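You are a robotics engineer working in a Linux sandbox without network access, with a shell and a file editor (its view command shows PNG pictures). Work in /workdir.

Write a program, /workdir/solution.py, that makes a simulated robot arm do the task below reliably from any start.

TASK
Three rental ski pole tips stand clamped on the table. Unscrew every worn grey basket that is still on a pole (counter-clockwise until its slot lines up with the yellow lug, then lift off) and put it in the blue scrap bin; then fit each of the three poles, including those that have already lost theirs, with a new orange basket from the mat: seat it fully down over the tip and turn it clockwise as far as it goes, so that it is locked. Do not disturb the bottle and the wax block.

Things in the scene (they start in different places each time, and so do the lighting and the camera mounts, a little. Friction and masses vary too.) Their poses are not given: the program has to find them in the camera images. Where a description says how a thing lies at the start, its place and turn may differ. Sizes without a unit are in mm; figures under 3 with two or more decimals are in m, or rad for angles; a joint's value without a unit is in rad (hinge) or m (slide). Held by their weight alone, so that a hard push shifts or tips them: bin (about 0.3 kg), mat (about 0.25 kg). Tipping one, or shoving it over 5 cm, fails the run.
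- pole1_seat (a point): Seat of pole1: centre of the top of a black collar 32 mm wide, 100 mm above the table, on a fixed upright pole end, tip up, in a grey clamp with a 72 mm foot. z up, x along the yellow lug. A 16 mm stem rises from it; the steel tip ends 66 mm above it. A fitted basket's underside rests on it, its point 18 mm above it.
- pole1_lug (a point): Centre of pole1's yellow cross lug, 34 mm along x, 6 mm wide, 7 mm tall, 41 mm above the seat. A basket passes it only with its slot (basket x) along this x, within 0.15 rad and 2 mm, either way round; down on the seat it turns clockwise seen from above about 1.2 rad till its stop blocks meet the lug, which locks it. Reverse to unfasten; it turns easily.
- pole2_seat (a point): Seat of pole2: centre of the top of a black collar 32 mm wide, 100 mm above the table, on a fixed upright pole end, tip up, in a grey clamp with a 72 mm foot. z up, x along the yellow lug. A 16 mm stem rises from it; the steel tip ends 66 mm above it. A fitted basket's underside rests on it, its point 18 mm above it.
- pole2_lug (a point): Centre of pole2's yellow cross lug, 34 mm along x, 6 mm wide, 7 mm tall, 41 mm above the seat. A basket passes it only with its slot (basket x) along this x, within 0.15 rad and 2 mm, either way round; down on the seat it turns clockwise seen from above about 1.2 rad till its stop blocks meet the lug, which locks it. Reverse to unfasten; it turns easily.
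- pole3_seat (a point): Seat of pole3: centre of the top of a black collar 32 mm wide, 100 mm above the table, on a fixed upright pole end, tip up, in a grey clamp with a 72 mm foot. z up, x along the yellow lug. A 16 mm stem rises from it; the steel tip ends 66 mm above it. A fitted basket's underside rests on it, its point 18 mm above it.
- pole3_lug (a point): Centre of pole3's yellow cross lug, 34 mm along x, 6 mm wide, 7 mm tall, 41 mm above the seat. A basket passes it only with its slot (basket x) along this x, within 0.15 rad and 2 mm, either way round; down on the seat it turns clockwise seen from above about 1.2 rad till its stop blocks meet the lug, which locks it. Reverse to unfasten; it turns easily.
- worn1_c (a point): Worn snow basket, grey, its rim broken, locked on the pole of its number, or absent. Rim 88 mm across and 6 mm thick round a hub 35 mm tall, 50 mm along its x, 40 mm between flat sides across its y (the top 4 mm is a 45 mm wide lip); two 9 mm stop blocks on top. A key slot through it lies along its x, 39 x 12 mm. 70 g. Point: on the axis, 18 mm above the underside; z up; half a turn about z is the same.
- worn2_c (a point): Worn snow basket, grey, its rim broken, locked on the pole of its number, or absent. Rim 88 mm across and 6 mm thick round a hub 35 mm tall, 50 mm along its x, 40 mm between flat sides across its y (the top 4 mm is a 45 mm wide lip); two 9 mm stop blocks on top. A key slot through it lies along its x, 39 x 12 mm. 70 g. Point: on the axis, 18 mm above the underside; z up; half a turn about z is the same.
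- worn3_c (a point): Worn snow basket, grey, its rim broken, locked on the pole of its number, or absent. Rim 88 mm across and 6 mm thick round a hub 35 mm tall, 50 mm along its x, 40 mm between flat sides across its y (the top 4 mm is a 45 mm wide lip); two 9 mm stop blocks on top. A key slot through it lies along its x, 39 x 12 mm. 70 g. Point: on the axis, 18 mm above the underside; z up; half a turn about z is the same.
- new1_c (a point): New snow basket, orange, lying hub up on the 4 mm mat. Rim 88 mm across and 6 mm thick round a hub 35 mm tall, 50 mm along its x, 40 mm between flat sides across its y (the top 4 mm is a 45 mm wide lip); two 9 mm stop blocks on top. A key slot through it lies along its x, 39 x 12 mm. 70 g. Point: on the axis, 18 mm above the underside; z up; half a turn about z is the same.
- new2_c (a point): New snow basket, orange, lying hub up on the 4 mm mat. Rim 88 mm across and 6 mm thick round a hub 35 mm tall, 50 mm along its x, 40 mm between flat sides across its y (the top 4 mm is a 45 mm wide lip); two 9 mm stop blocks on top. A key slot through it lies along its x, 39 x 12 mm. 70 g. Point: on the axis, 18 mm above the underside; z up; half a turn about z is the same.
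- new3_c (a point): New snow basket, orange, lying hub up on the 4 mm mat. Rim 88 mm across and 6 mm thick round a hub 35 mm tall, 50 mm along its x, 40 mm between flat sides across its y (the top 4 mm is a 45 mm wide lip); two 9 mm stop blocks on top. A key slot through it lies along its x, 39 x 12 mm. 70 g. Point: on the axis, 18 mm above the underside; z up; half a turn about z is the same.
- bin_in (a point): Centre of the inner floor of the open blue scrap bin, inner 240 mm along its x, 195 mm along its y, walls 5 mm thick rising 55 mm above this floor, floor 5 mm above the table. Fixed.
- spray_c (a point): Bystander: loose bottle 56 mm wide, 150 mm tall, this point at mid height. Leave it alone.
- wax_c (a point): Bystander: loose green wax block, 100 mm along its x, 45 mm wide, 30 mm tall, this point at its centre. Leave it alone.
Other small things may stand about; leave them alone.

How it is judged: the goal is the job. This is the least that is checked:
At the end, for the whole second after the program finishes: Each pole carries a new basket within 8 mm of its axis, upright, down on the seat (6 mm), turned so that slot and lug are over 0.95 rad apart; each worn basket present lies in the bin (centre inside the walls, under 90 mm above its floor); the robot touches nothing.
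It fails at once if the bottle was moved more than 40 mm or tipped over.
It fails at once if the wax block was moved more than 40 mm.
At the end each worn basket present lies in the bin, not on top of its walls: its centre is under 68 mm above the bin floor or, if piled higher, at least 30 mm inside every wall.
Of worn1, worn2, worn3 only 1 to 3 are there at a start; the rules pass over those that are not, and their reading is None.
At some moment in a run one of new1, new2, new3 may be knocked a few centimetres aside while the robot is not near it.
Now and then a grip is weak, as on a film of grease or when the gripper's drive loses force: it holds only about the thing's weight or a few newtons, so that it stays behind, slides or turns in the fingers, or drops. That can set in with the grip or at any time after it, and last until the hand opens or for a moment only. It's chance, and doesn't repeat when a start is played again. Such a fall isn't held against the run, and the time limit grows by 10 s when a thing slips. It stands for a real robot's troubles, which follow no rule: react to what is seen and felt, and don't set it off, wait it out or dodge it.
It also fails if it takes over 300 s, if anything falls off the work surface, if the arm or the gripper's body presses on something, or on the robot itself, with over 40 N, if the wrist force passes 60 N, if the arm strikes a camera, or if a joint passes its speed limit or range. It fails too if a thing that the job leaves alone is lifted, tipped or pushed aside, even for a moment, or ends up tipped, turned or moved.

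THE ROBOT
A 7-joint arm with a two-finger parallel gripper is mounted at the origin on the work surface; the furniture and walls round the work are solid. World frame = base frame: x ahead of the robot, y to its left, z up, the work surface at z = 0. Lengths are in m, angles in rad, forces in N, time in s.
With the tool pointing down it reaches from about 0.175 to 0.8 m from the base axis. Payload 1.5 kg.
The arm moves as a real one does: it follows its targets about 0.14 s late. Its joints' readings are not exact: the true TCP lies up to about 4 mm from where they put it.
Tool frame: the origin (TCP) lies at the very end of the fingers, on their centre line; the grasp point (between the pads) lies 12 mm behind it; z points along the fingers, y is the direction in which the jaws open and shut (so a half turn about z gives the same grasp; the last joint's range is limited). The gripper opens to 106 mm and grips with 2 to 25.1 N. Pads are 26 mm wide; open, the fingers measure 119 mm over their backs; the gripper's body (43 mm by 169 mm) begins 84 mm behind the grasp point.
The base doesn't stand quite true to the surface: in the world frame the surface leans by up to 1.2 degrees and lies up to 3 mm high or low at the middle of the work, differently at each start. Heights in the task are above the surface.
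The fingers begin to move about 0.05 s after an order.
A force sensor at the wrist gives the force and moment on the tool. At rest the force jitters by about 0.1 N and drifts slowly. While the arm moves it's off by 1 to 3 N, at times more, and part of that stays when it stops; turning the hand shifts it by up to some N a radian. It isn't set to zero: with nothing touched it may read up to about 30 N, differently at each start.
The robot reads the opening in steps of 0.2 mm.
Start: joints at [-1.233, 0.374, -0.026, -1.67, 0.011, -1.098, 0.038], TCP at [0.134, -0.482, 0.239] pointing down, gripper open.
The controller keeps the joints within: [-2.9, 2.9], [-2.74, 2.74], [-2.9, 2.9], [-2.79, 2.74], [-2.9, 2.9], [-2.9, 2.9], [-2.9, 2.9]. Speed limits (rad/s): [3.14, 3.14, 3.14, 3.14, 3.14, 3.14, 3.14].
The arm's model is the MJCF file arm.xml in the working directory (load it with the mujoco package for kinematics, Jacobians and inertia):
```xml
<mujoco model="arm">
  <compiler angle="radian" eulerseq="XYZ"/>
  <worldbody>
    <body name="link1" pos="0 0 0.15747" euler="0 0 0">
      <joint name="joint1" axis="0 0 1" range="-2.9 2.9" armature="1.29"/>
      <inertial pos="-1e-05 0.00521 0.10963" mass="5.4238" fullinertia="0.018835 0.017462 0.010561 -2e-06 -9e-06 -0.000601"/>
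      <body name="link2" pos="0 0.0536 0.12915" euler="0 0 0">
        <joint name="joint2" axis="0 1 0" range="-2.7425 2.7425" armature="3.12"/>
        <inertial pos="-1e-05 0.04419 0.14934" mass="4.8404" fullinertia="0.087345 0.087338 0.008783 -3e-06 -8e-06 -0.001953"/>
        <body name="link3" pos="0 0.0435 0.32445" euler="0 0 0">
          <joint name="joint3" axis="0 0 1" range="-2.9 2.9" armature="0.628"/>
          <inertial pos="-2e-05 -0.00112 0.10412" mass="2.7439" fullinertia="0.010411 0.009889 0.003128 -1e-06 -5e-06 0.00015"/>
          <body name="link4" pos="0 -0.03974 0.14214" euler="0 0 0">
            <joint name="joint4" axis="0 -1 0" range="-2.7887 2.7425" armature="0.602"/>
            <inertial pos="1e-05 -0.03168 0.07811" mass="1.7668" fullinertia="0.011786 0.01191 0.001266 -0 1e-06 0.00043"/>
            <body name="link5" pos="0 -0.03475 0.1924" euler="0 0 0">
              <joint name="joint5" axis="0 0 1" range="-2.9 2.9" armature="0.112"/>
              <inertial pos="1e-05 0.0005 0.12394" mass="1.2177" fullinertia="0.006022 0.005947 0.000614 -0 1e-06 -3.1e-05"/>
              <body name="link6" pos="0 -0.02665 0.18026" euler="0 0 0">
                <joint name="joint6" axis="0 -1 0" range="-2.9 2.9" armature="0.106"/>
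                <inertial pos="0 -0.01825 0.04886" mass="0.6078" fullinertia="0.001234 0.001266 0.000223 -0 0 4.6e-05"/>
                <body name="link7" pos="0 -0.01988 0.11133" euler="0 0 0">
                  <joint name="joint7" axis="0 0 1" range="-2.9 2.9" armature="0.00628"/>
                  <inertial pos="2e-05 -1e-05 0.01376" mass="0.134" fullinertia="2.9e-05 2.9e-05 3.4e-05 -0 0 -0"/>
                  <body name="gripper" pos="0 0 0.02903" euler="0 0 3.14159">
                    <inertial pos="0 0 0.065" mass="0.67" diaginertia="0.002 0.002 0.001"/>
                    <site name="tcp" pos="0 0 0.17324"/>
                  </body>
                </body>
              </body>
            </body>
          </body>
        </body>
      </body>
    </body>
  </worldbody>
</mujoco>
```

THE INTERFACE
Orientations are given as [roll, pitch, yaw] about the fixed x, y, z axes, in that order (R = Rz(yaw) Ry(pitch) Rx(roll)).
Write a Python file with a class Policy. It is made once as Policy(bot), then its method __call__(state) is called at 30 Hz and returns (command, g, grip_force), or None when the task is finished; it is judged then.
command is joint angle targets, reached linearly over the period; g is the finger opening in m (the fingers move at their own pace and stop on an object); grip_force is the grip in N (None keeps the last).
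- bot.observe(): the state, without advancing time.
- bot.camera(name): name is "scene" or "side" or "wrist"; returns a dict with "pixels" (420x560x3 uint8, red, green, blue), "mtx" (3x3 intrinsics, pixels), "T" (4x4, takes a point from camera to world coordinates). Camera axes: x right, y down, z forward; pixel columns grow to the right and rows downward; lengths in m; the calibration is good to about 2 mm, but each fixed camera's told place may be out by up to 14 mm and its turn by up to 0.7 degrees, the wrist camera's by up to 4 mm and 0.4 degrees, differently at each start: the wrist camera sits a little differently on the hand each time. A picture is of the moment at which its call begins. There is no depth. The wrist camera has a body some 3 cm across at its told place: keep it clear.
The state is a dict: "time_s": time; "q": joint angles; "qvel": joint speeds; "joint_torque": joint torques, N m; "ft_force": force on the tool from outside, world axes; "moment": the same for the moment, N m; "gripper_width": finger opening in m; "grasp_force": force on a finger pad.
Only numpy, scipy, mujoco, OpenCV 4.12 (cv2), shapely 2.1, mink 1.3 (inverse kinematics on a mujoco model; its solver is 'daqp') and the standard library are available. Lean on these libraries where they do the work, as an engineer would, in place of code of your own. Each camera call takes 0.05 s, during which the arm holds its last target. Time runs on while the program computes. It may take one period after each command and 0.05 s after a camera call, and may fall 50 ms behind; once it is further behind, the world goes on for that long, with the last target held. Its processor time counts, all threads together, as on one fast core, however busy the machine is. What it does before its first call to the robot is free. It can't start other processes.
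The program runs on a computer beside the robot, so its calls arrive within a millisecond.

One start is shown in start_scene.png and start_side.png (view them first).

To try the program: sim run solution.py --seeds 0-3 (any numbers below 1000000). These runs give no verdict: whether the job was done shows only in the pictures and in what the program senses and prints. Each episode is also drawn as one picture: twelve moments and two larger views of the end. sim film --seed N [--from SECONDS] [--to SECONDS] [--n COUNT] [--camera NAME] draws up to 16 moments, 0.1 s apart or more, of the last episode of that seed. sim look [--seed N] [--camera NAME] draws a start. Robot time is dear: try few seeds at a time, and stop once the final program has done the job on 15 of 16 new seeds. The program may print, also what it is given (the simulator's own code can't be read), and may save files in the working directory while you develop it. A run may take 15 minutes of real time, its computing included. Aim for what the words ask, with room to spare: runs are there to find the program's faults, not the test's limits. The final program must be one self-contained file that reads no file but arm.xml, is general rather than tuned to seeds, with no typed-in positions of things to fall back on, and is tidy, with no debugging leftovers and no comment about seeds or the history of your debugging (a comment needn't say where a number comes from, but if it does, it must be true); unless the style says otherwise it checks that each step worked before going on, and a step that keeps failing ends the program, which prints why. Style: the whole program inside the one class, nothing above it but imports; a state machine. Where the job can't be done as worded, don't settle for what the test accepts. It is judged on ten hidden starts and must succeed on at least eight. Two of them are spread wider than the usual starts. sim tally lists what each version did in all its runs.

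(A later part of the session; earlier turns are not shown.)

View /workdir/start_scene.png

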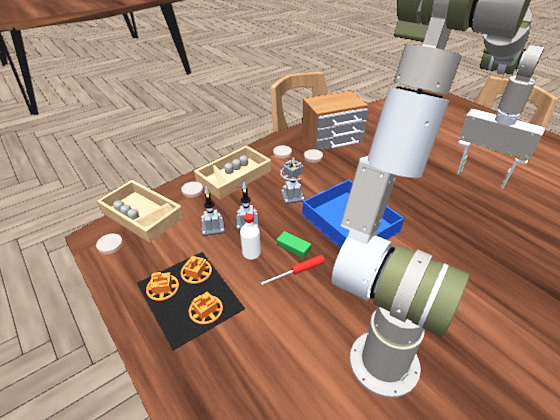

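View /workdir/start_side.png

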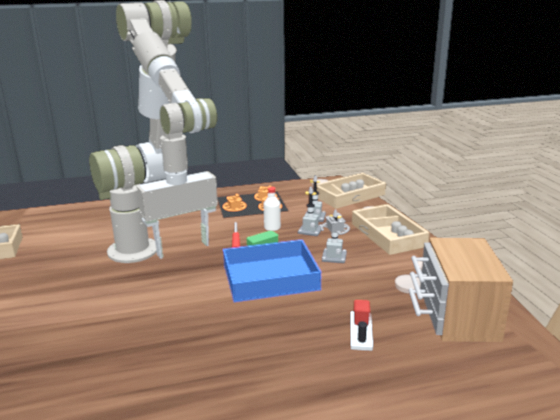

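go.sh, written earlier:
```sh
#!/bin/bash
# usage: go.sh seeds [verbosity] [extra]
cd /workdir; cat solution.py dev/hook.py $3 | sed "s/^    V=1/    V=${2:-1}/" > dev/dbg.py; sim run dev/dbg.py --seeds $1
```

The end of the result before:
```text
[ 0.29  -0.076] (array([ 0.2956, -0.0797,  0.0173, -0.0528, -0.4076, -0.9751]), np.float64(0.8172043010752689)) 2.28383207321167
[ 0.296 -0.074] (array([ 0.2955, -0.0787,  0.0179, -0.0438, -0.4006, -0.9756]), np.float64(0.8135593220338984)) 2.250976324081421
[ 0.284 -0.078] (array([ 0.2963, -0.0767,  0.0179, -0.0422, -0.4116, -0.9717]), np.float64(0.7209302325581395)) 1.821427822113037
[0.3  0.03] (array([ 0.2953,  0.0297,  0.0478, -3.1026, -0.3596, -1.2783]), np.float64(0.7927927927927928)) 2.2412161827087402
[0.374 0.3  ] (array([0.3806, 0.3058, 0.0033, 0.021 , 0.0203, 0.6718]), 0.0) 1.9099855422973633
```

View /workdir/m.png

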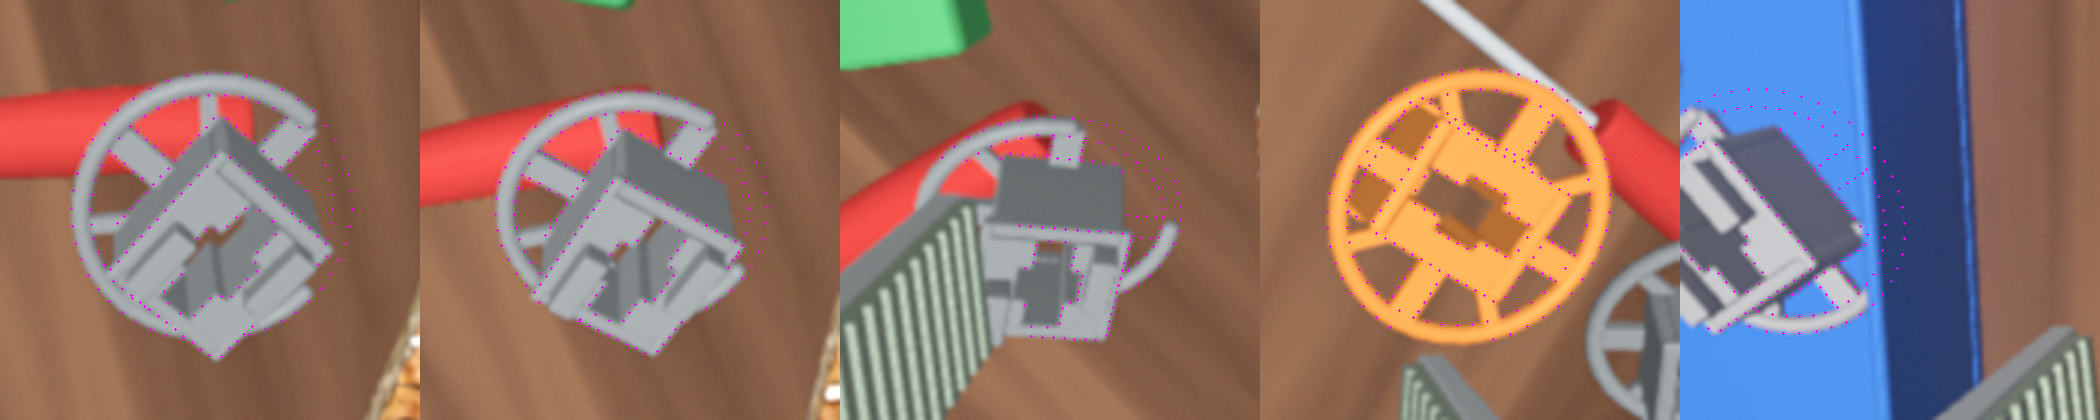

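```bash
cd /workdir; cat > dev/t2.py <<'E'
from dev.u import *
for xy in [(.35,.27),(.5,.3),(.6,.32),(.45,-.38),(.3,-.3),(.58,-.25)]:
  for ax in (0.8,-0.8):
   for pitch in (0,.3):
    p=policy();xy=np.array(xy)
    def run(g):
        lim=0;err=0;dq=0
        for _ in g:
            lim=max(lim,np.abs(p.q).max());err=max(err,np.abs(p.hand_at(p.q)-p.hand).max())
        return lim,err
    run(p.move(np.r_[xy,.3,0,0,p.bearing(xy)]))
    pose=p.frame([*xy,.04,0,2.1*np.sign(ax),0]);p.grip=p.rim_grip(pose,0,pitch);p.hold=p.grip.hold
    g=p.righting_over(xy);run(p.move(np.r_[g[:3],0,0,g[5]]));p.hold=p.hold@p.shift(z=.045);g[2]+=.045
    a=run(p.move(g,spin=.5));g=p.held_coords();g[2]=.035;b=run(p.move(g))
    axis=(p.hand@np.linalg.inv(p.grip.hand))[:3,2]
    print(xy,ax,pitch,np.round(a,3),np.round(b,3),p.q.round(2),'tilt',np.arccos(axis[2]).round(2),'handz',p.hand[:3,2].round(2),'cam',p.apply(p.hand,p.lens)[2].round(3))
E
python -m dev.t2;  dev/go.sh 7-10 1 dev/drop.py
```

```text
[0.35 0.27] 0.8 0 [2.618 0.   ] [2.9   0.001] [ 1.27  1.05 -0.08 -1.87 -0.89 -1.18  2.9 ] tilt 1.0 handz [-0.54  0.71  0.45] cam 0.163
[0.35 0.27] 0.8 0.3 [2.618 0.   ] [2.9   0.001] [ 1.27  1.05 -0.08 -1.87 -0.89 -1.18  2.9 ] tilt 0.7 handz [-0.54  0.71  0.45] cam 0.163
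[0.35 0.27] -0.8 0 [1.9 0. ] [1.929 0.   ] [ 1.21  1.03  0.   -1.89 -0.94 -1.22 -0.2 ] tilt 1.0 handz [-0.54  0.71  0.45] cam 0.036
[0.35 0.27] -0.8 0.3 [1.9 0. ] [1.929 0.   ] [ 1.21  1.03  0.   -1.89 -0.94 -1.22 -0.2 ] tilt 1.3 handz [-0.54  0.71  0.45] cam 0.036
[0.5 0.3] 0.8 0 [2.401 0.   ] [2.67 0.  ] [ 0.98  1.15  0.   -1.48 -0.97 -1.36  2.67] tilt 1.0 handz [-0.46  0.76  0.45] cam 0.163
[0.5 0.3] 0.8 0.3 [2.401 0.   ] [2.67 0.  ] [ 0.98  1.15  0.   -1.48 -0.97 -1.36  2.67] tilt 0.7 handz [-0.46  0.76  0.45] cam 0.163
[0.5 0.3] -0.8 0 [1.551 0.   ] [1.551 0.   ] [ 0.98  1.15  0.   -1.48 -0.97 -1.36 -0.47] tilt 1.0 handz [-0.46  0.76  0.45] cam 0.036
[0.5 0.3] -0.8 0.3 [1.551 0.   ] [1.551 0.   ] [ 0.98  1.15  0.   -1.48 -0.97 -1.36 -0.47] tilt 1.3 handz [-0.46  0.76  0.45] cam 0.036
[0.6  0.32] 0.8 0 [2.211 0.   ] [2.449 0.   ] [ 0.87  1.29  0.   -1.1  -0.98 -1.47  2.45] tilt 1.0 handz [-0.42  0.79  0.45] cam 0.163
[0.6  0.32] 0.8 0.3 [2.211 0.   ] [2.449 0.   ] [ 0.87  1.29  0.   -1.1  -0.98 -1.47  2.45] tilt 0.7 handz [-0.42  0.79  0.45] cam 0.163
[0.6  0.32] -0.8 0 [1.627 0.   ] [1.627 0.   ] [ 0.87  1.29  0.   -1.1  -0.98 -1.47 -0.69] tilt 1.0 handz [-0.42  0.79  0.45] cam 0.036
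[0.6  0.32] -0.8 0.3 [1.627 0.   ] [1.627 0.   ] [ 0.87  1.29  0.   -1.1  -0.98 -1.47 -0.69] tilt 1.3 handz [-0.42  0.79  0.45] cam 0.036
[ 0.45 -0.38] 0.8 0 [2.219 0.   ] [2.483 0.   ] [-1.12  1.16  0.   -1.26  0.96 -1.48 -2.48] tilt 1.0 handz [-0.57 -0.68  0.45] cam 0.163
[ 0.45 -0.38] 0.8 0.3 [2.219 0.   ] [2.483 0.   ] [-1.12  1.16  0.   -1.26  0.96 -1.48 -2.48] tilt 0.7 handz [-0.57 -0.68  0.45] cam 0.163
[ 0.45 -0.38] -0.8 0 [1.664 0.   ] [1.664 0.   ] [-1.12  1.16  0.   -1.26  0.96 -1.48  0.66] tilt 1.0 handz [-0.57 -0.68  0.45] cam 0.036
[ 0.45 -0.38] -0.8 0.3 [1.664 0.   ] [1.664 0.   ] [-1.12  1.16  0.   -1.26  0.96 -1.48  0.66] tilt 1.3 handz [-0.57 -0.68  0.45] cam 0.036
[ 0.3 -0.3] 0.8 0 [2.488 0.   ] [2.808 0.   ] [-1.34  1.02  0.   -1.74  0.9  -1.32 -2.81] tilt 1.0 handz [-0.63 -0.63  0.45] cam 0.163
[ 0.3 -0.3] 0.8 0.3 [2.488 0.   ] [2.808 0.   ] [-1.34  1.02  0.   -1.74  0.9  -1.32 -2.81] tilt 0.7 handz [-0.63 -0.63  0.45] cam 0.163
[ 0.3 -0.3] -0.8 0 [1.883 0.   ] [1.783 0.   ] [-1.34  1.02  0.   -1.74  0.9  -1.32  0.33] tilt 1.0 handz [-0.63 -0.63  0.45] cam 0.036
[ 0.3 -0.3] -0.8 0.3 [1.84 0.  ] [1.783 0.   ] [-1.34  1.02  0.   -1.74  0.9  -1.32  0.33] tilt 1.3 handz [-0.63 -0.63  0.45] cam 0.036
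[ 0.58 -0.25] 0.8 0 [2.138 0.   ] [2.39 0.  ] [-0.8   1.21  0.   -1.1   0.97 -1.52 -2.39] tilt 1.0 handz [-0.35 -0.82  0.45] cam 0.163
[ 0.58 -0.25] 0.8 0.3 [2.138 0.   ] [2.39 0.  ] [-0.8   1.21  0.   -1.1   0.97 -1.52 -2.39] tilt 0.7 handz [-0.35 -0.82  0.45] cam 0.163
[ 0.58 -0.25] -0.8 0 [1.694 0.   ] [1.694 0.   ] [-0.8   1.21  0.   -1.1   0.97 -1.52  0.75] tilt 1.0 handz [-0.35 -0.82  0.45] cam 0.036
[ 0.58 -0.25] -0.8 0.3 [1.694 0.   ] [1.694 0.   ] [-0.8   1.21  0.   -1.1   0.97 -1.52  0.75] tilt 1.3 handz [-0.35 -0.82  0.45] cam 0.036
seed 7: ran (193.7 s, 2.48 s of it while the program computed)
  peaks (forces smoothed over 0.04 s; joint_speed as a share of its limit): {'wrist_N': 14.33, 'joint_speed': 0.71}
  printed:
      21.1 mount [ 0.0006 -0.0017 -0.0005] poles [ 0.6389 -0.0996  0.101   2.7573] [0.6276 0.1992 0.1063 2.559 ] [0.6696 0.0364 0.1036 0.2724]
      21.1 bottle [0.416 0.076] bin 0.0545 [0.3551 0.3356] wax True stock [ 0.294 -0.328] [ 0.424 -0.322] [ 0.376 -0.408]
      21.1 read worn [ 0.37  0.52  2.67  0.01 -0.    1.09] sup 0.85
      21.1 read worn [ 0.21  0.62  1.69  0.01 -0.    1.09] sup 0.83
      21.1 read worn [ 0.29  0.6   2.72  0.01 -0.    1.09] sup 0.85
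      30.0 INJECT drop [0.5505 0.2279 0.205 ]
    31 s: a worn basket was dropped; trying again.
      97.1 INJECT drop [0.5749 0.064  0.205 ]
    98 s: a new basket was dropped; trying again.
      116.9 INJECT drop [0.589  0.0914 0.205 ]
    118 s: a new basket was dropped; trying again.
      137.8 hold True [  0.1  -0.1 -15.4] [-0.     0.003  0.005] sup 0.95
      148.0 read locked [ 0.56  0.6   3.12  0.02 -0.    1.08] sup 0.98
      159.3 hold True [  0.2   0.  -15.5] [ 0.003  0.007 -0.   ] sup 0.95
      170.1 read locked [ 0.71  0.42  2.43  0.01 -0.    1.07] sup 0.98
      181.8 hold True [  0.2  -0.  -15.8] [0.001 0.004 0.005] sup 0.96
      191.7 read locked [ 0.22  0.62  2.89  0.02 -0.    1.08] sup 0.98
    Done: three new baskets locked, 3 worn in the bin.
      saved 236835
seed 8: ran (160.18 s, 5.03 s of it while the program computed)
  peaks (forces smoothed over 0.04 s; joint_speed as a share of its limit): {'wrist_N': 10.13, 'joint_speed': 0.7}
  printed:
      20.8 mount [ 0.0005 -0.0021 -0.0006] poles [0.6855 0.0548 0.0975 2.6203] [ 0.6905 -0.1506  0.0988  0.4634] [0.5646 0.0558 0.0979 2.6159]
      20.8 bottle [0.398 0.052] bin 0.0519 [ 0.4256 -0.3099] wax True stock [0.522 0.232] [0.514 0.336] [0.394 0.252]
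      20.8 read bare None sup 0.00
      20.8 read bare None sup 0.00
      20.8 read worn [-0.24 -0.27  2.03 -0.    0.01  1.09] sup 0.81
      30.6 INJECT drop [ 0.5347 -0.1823  0.205 ]
    31 s: a worn basket was dropped; trying again.
      41.6 fit 22 worn [ 0.7347 -0.0152  0.0314 -0.0507 -1.1616 -0.2317] sup 0.53 cpu 1.84
      41.6 grip [ 0.7347 -0.0152  0.0314 -0.0507 -1.1616 -0.2317] (array([ 0.7319, -0.0151,  0.0206,  0.    ,  0.    , -0.0436]), False, np.float64(0.001102093187292913), 0.004486230997656147)
      66.6 INJECT drop [0.4969 0.0869 0.205 ]
    67 s: a new basket was dropped; trying again.
      85.3 INJECT drop [ 0.6236 -0.1182  0.205 ]
    86 s: a new basket was dropped; trying again.
      105.6 hold True [ -0.2   0.1 -15.4] [-0.002  0.005  0.003] sup 0.96
      116.5 read locked [ 0.29 -0.62  2.76 -0.    0.01  1.09] sup 0.98
      127.1 hold True [ -0.2   0.2 -15.8] [0.001 0.005 0.   ] sup 0.96
      136.8 read locked [-0.32 -0.05  1.85  0.    0.01  1.09] sup 0.98
      147.5 hold True [ -0.1   0.2 -16.1] [0.001 0.005 0.002] sup 0.95
      158.2 read locked [ 0.34 -0.57  2.91 -0.    0.01  1.09] sup 0.99
    Done: three new baskets locked, 1 worn in the bin.
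      saved 218489
seed 9: ran (178.73 s, 2.83 s of it while the program computed)
  peaks (forces smoothed over 0.04 s; joint_speed as a share of its limit): {'wrist_N': 9.31, 'joint_speed': 0.68}
  printed:
      20.8 mount [-0.0023 -0.0005 -0.0002] poles [0.6172 0.06   0.0966 0.4994] [ 0.6708 -0.1056  0.0967  2.6178] [0.582  0.1996 0.0962 0.3292]
      20.8 bottle [0.412 0.076] bin 0.0515 [0.3802 0.3385] wax True stock [ 0.428 -0.326] [ 0.536 -0.236] [ 0.558 -0.338]
      20.8 read worn [-0.29 -0.27  1.5  -0.01  0.01  1.09] sup 0.80
      20.8 read worn [-0.34 -0.35  1.91 -0.01  0.01  1.09] sup 0.78
      20.8 read worn [-0.32 -0.12  0.84 -0.    0.01  1.09] sup 0.78
      29.4 INJECT drop [0.4596 0.2623 0.205 ]
    30 s: a worn basket was dropped; trying again.
      80.5 INJECT drop [ 0.4929 -0.0577  0.205 ]
    81 s: a new basket was dropped; trying again.
      98.3 INJECT drop [0.4945 0.0293 0.205 ]
    99 s: a new basket was dropped; trying again.
      118.1 hold True [ -0.3   0.  -15.3] [-0.002  0.001  0.   ] sup 0.95
      128.8 read locked [-0.23 -0.43  2.89 -0.01  0.01  1.09] sup 0.98
      139.2 hold True [ -0.4   0.  -15.6] [-0.001  0.002  0.001] sup 0.97
      149.6 read locked [ 0.33 -0.06  2.28 -0.01  0.01  1.09] sup 0.97
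    158 s: could not pick up a new basket; trying again.
      166.8 hold True [ -0.3  -0.  -15.3] [-0.004  0.002 -0.   ] sup 0.96
      176.7 read locked [ 0.34 -0.01  2.37 -0.01  0.01  1.09] sup 0.96
    Done: three new baskets locked, 3 worn in the bin.
      saved 210414
seed 10: ran (157.76 s, 4.16 s of it while the program computed)
  peaks (forces smoothed over 0.04 s; joint_speed as a share of its limit): {'wrist_N': 9.63, 'joint_speed': 0.65}
  printed:
      21.3 mount [ 0.0023 -0.0032 -0.0007] poles [ 0.6426 -0.0455  0.096   0.406 ] [0.7091 0.0874 0.0962 2.7188] [ 0.5854 -0.1535  0.0963 -3.3407]
      21.3 bottle [0.438 0.034] bin 0.0504 [ 0.4601 -0.3827] wax True stock [0.478 0.274] [0.596 0.228] [0.606 0.328]
      21.3 read bare None sup 0.00
      21.3 read worn [-0.64  0.4   1.43  0.01  0.02  1.09] sup 0.83
      21.3 read worn [-0.56  0.47  1.16  0.01  0.02  1.09] sup 0.84
      30.1 INJECT drop [ 0.5451 -0.2399  0.205 ]
    31 s: a worn basket was dropped; trying again.
      41.3 fit 22 worn [ 0.5392 -0.2387  0.0423  1.5733 -2.64   -3.041 ] sup 0.75 cpu 1.79
      41.3 grip [ 0.5392 -0.2387  0.0423  1.5733 -2.64   -3.041 ] (array([ 0.5391, -0.2388,  0.0273,  0.    , -0.    , -1.557 ]), False, np.float64(0.00015047783178379374), 0.027431030154751686)
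      83.5 INJECT drop [0.6185 0.1733 0.205 ]
    84 s: a new basket was dropped; trying again.
      95.1 grip [0.6186 0.0146 0.0029 0.0177 0.0282 0.4773] (array([0.6191, 0.0143, 0.0179, 0.0177, 0.0282, 2.0481]), True, np.float64(0.001), 0.009497967964633371)
      103.0 INJECT drop [ 0.552  -0.0234  0.205 ]
      104.0 hold True [ -0.7  -0.3 -16.4] [ 0.005  0.087 -0.003] sup 0.92
      114.0 read locked [-1.39  0.64  1.82  0.01  0.01  1.09] sup 0.95
      125.2 hold True [ -0.3  -0.3 -15.7] [0.    0.005 0.002] sup 0.98
      135.4 read locked [0.   0.67 2.09 0.01 0.02 1.09] sup 0.97
      145.1 hold True [ -0.3  -0.3 -16.2] [0.    0.004 0.004] sup 0.96
      155.9 read locked [ 0.52 -0.03  1.91  0.01  0.02  1.09] sup 0.96
    Done: three new baskets locked, 2 worn in the bin.
      saved 215742
seed 7 drawn, picture: /workdir/pics/film_23_7.png
seed 8 drawn, picture: /workdir/pics/film_23_8.png
seed 9 drawn, picture: /workdir/pics/film_23_9.png
seed 10 drawn, picture: /workdir/pics/film_23_10.png
4 run
```

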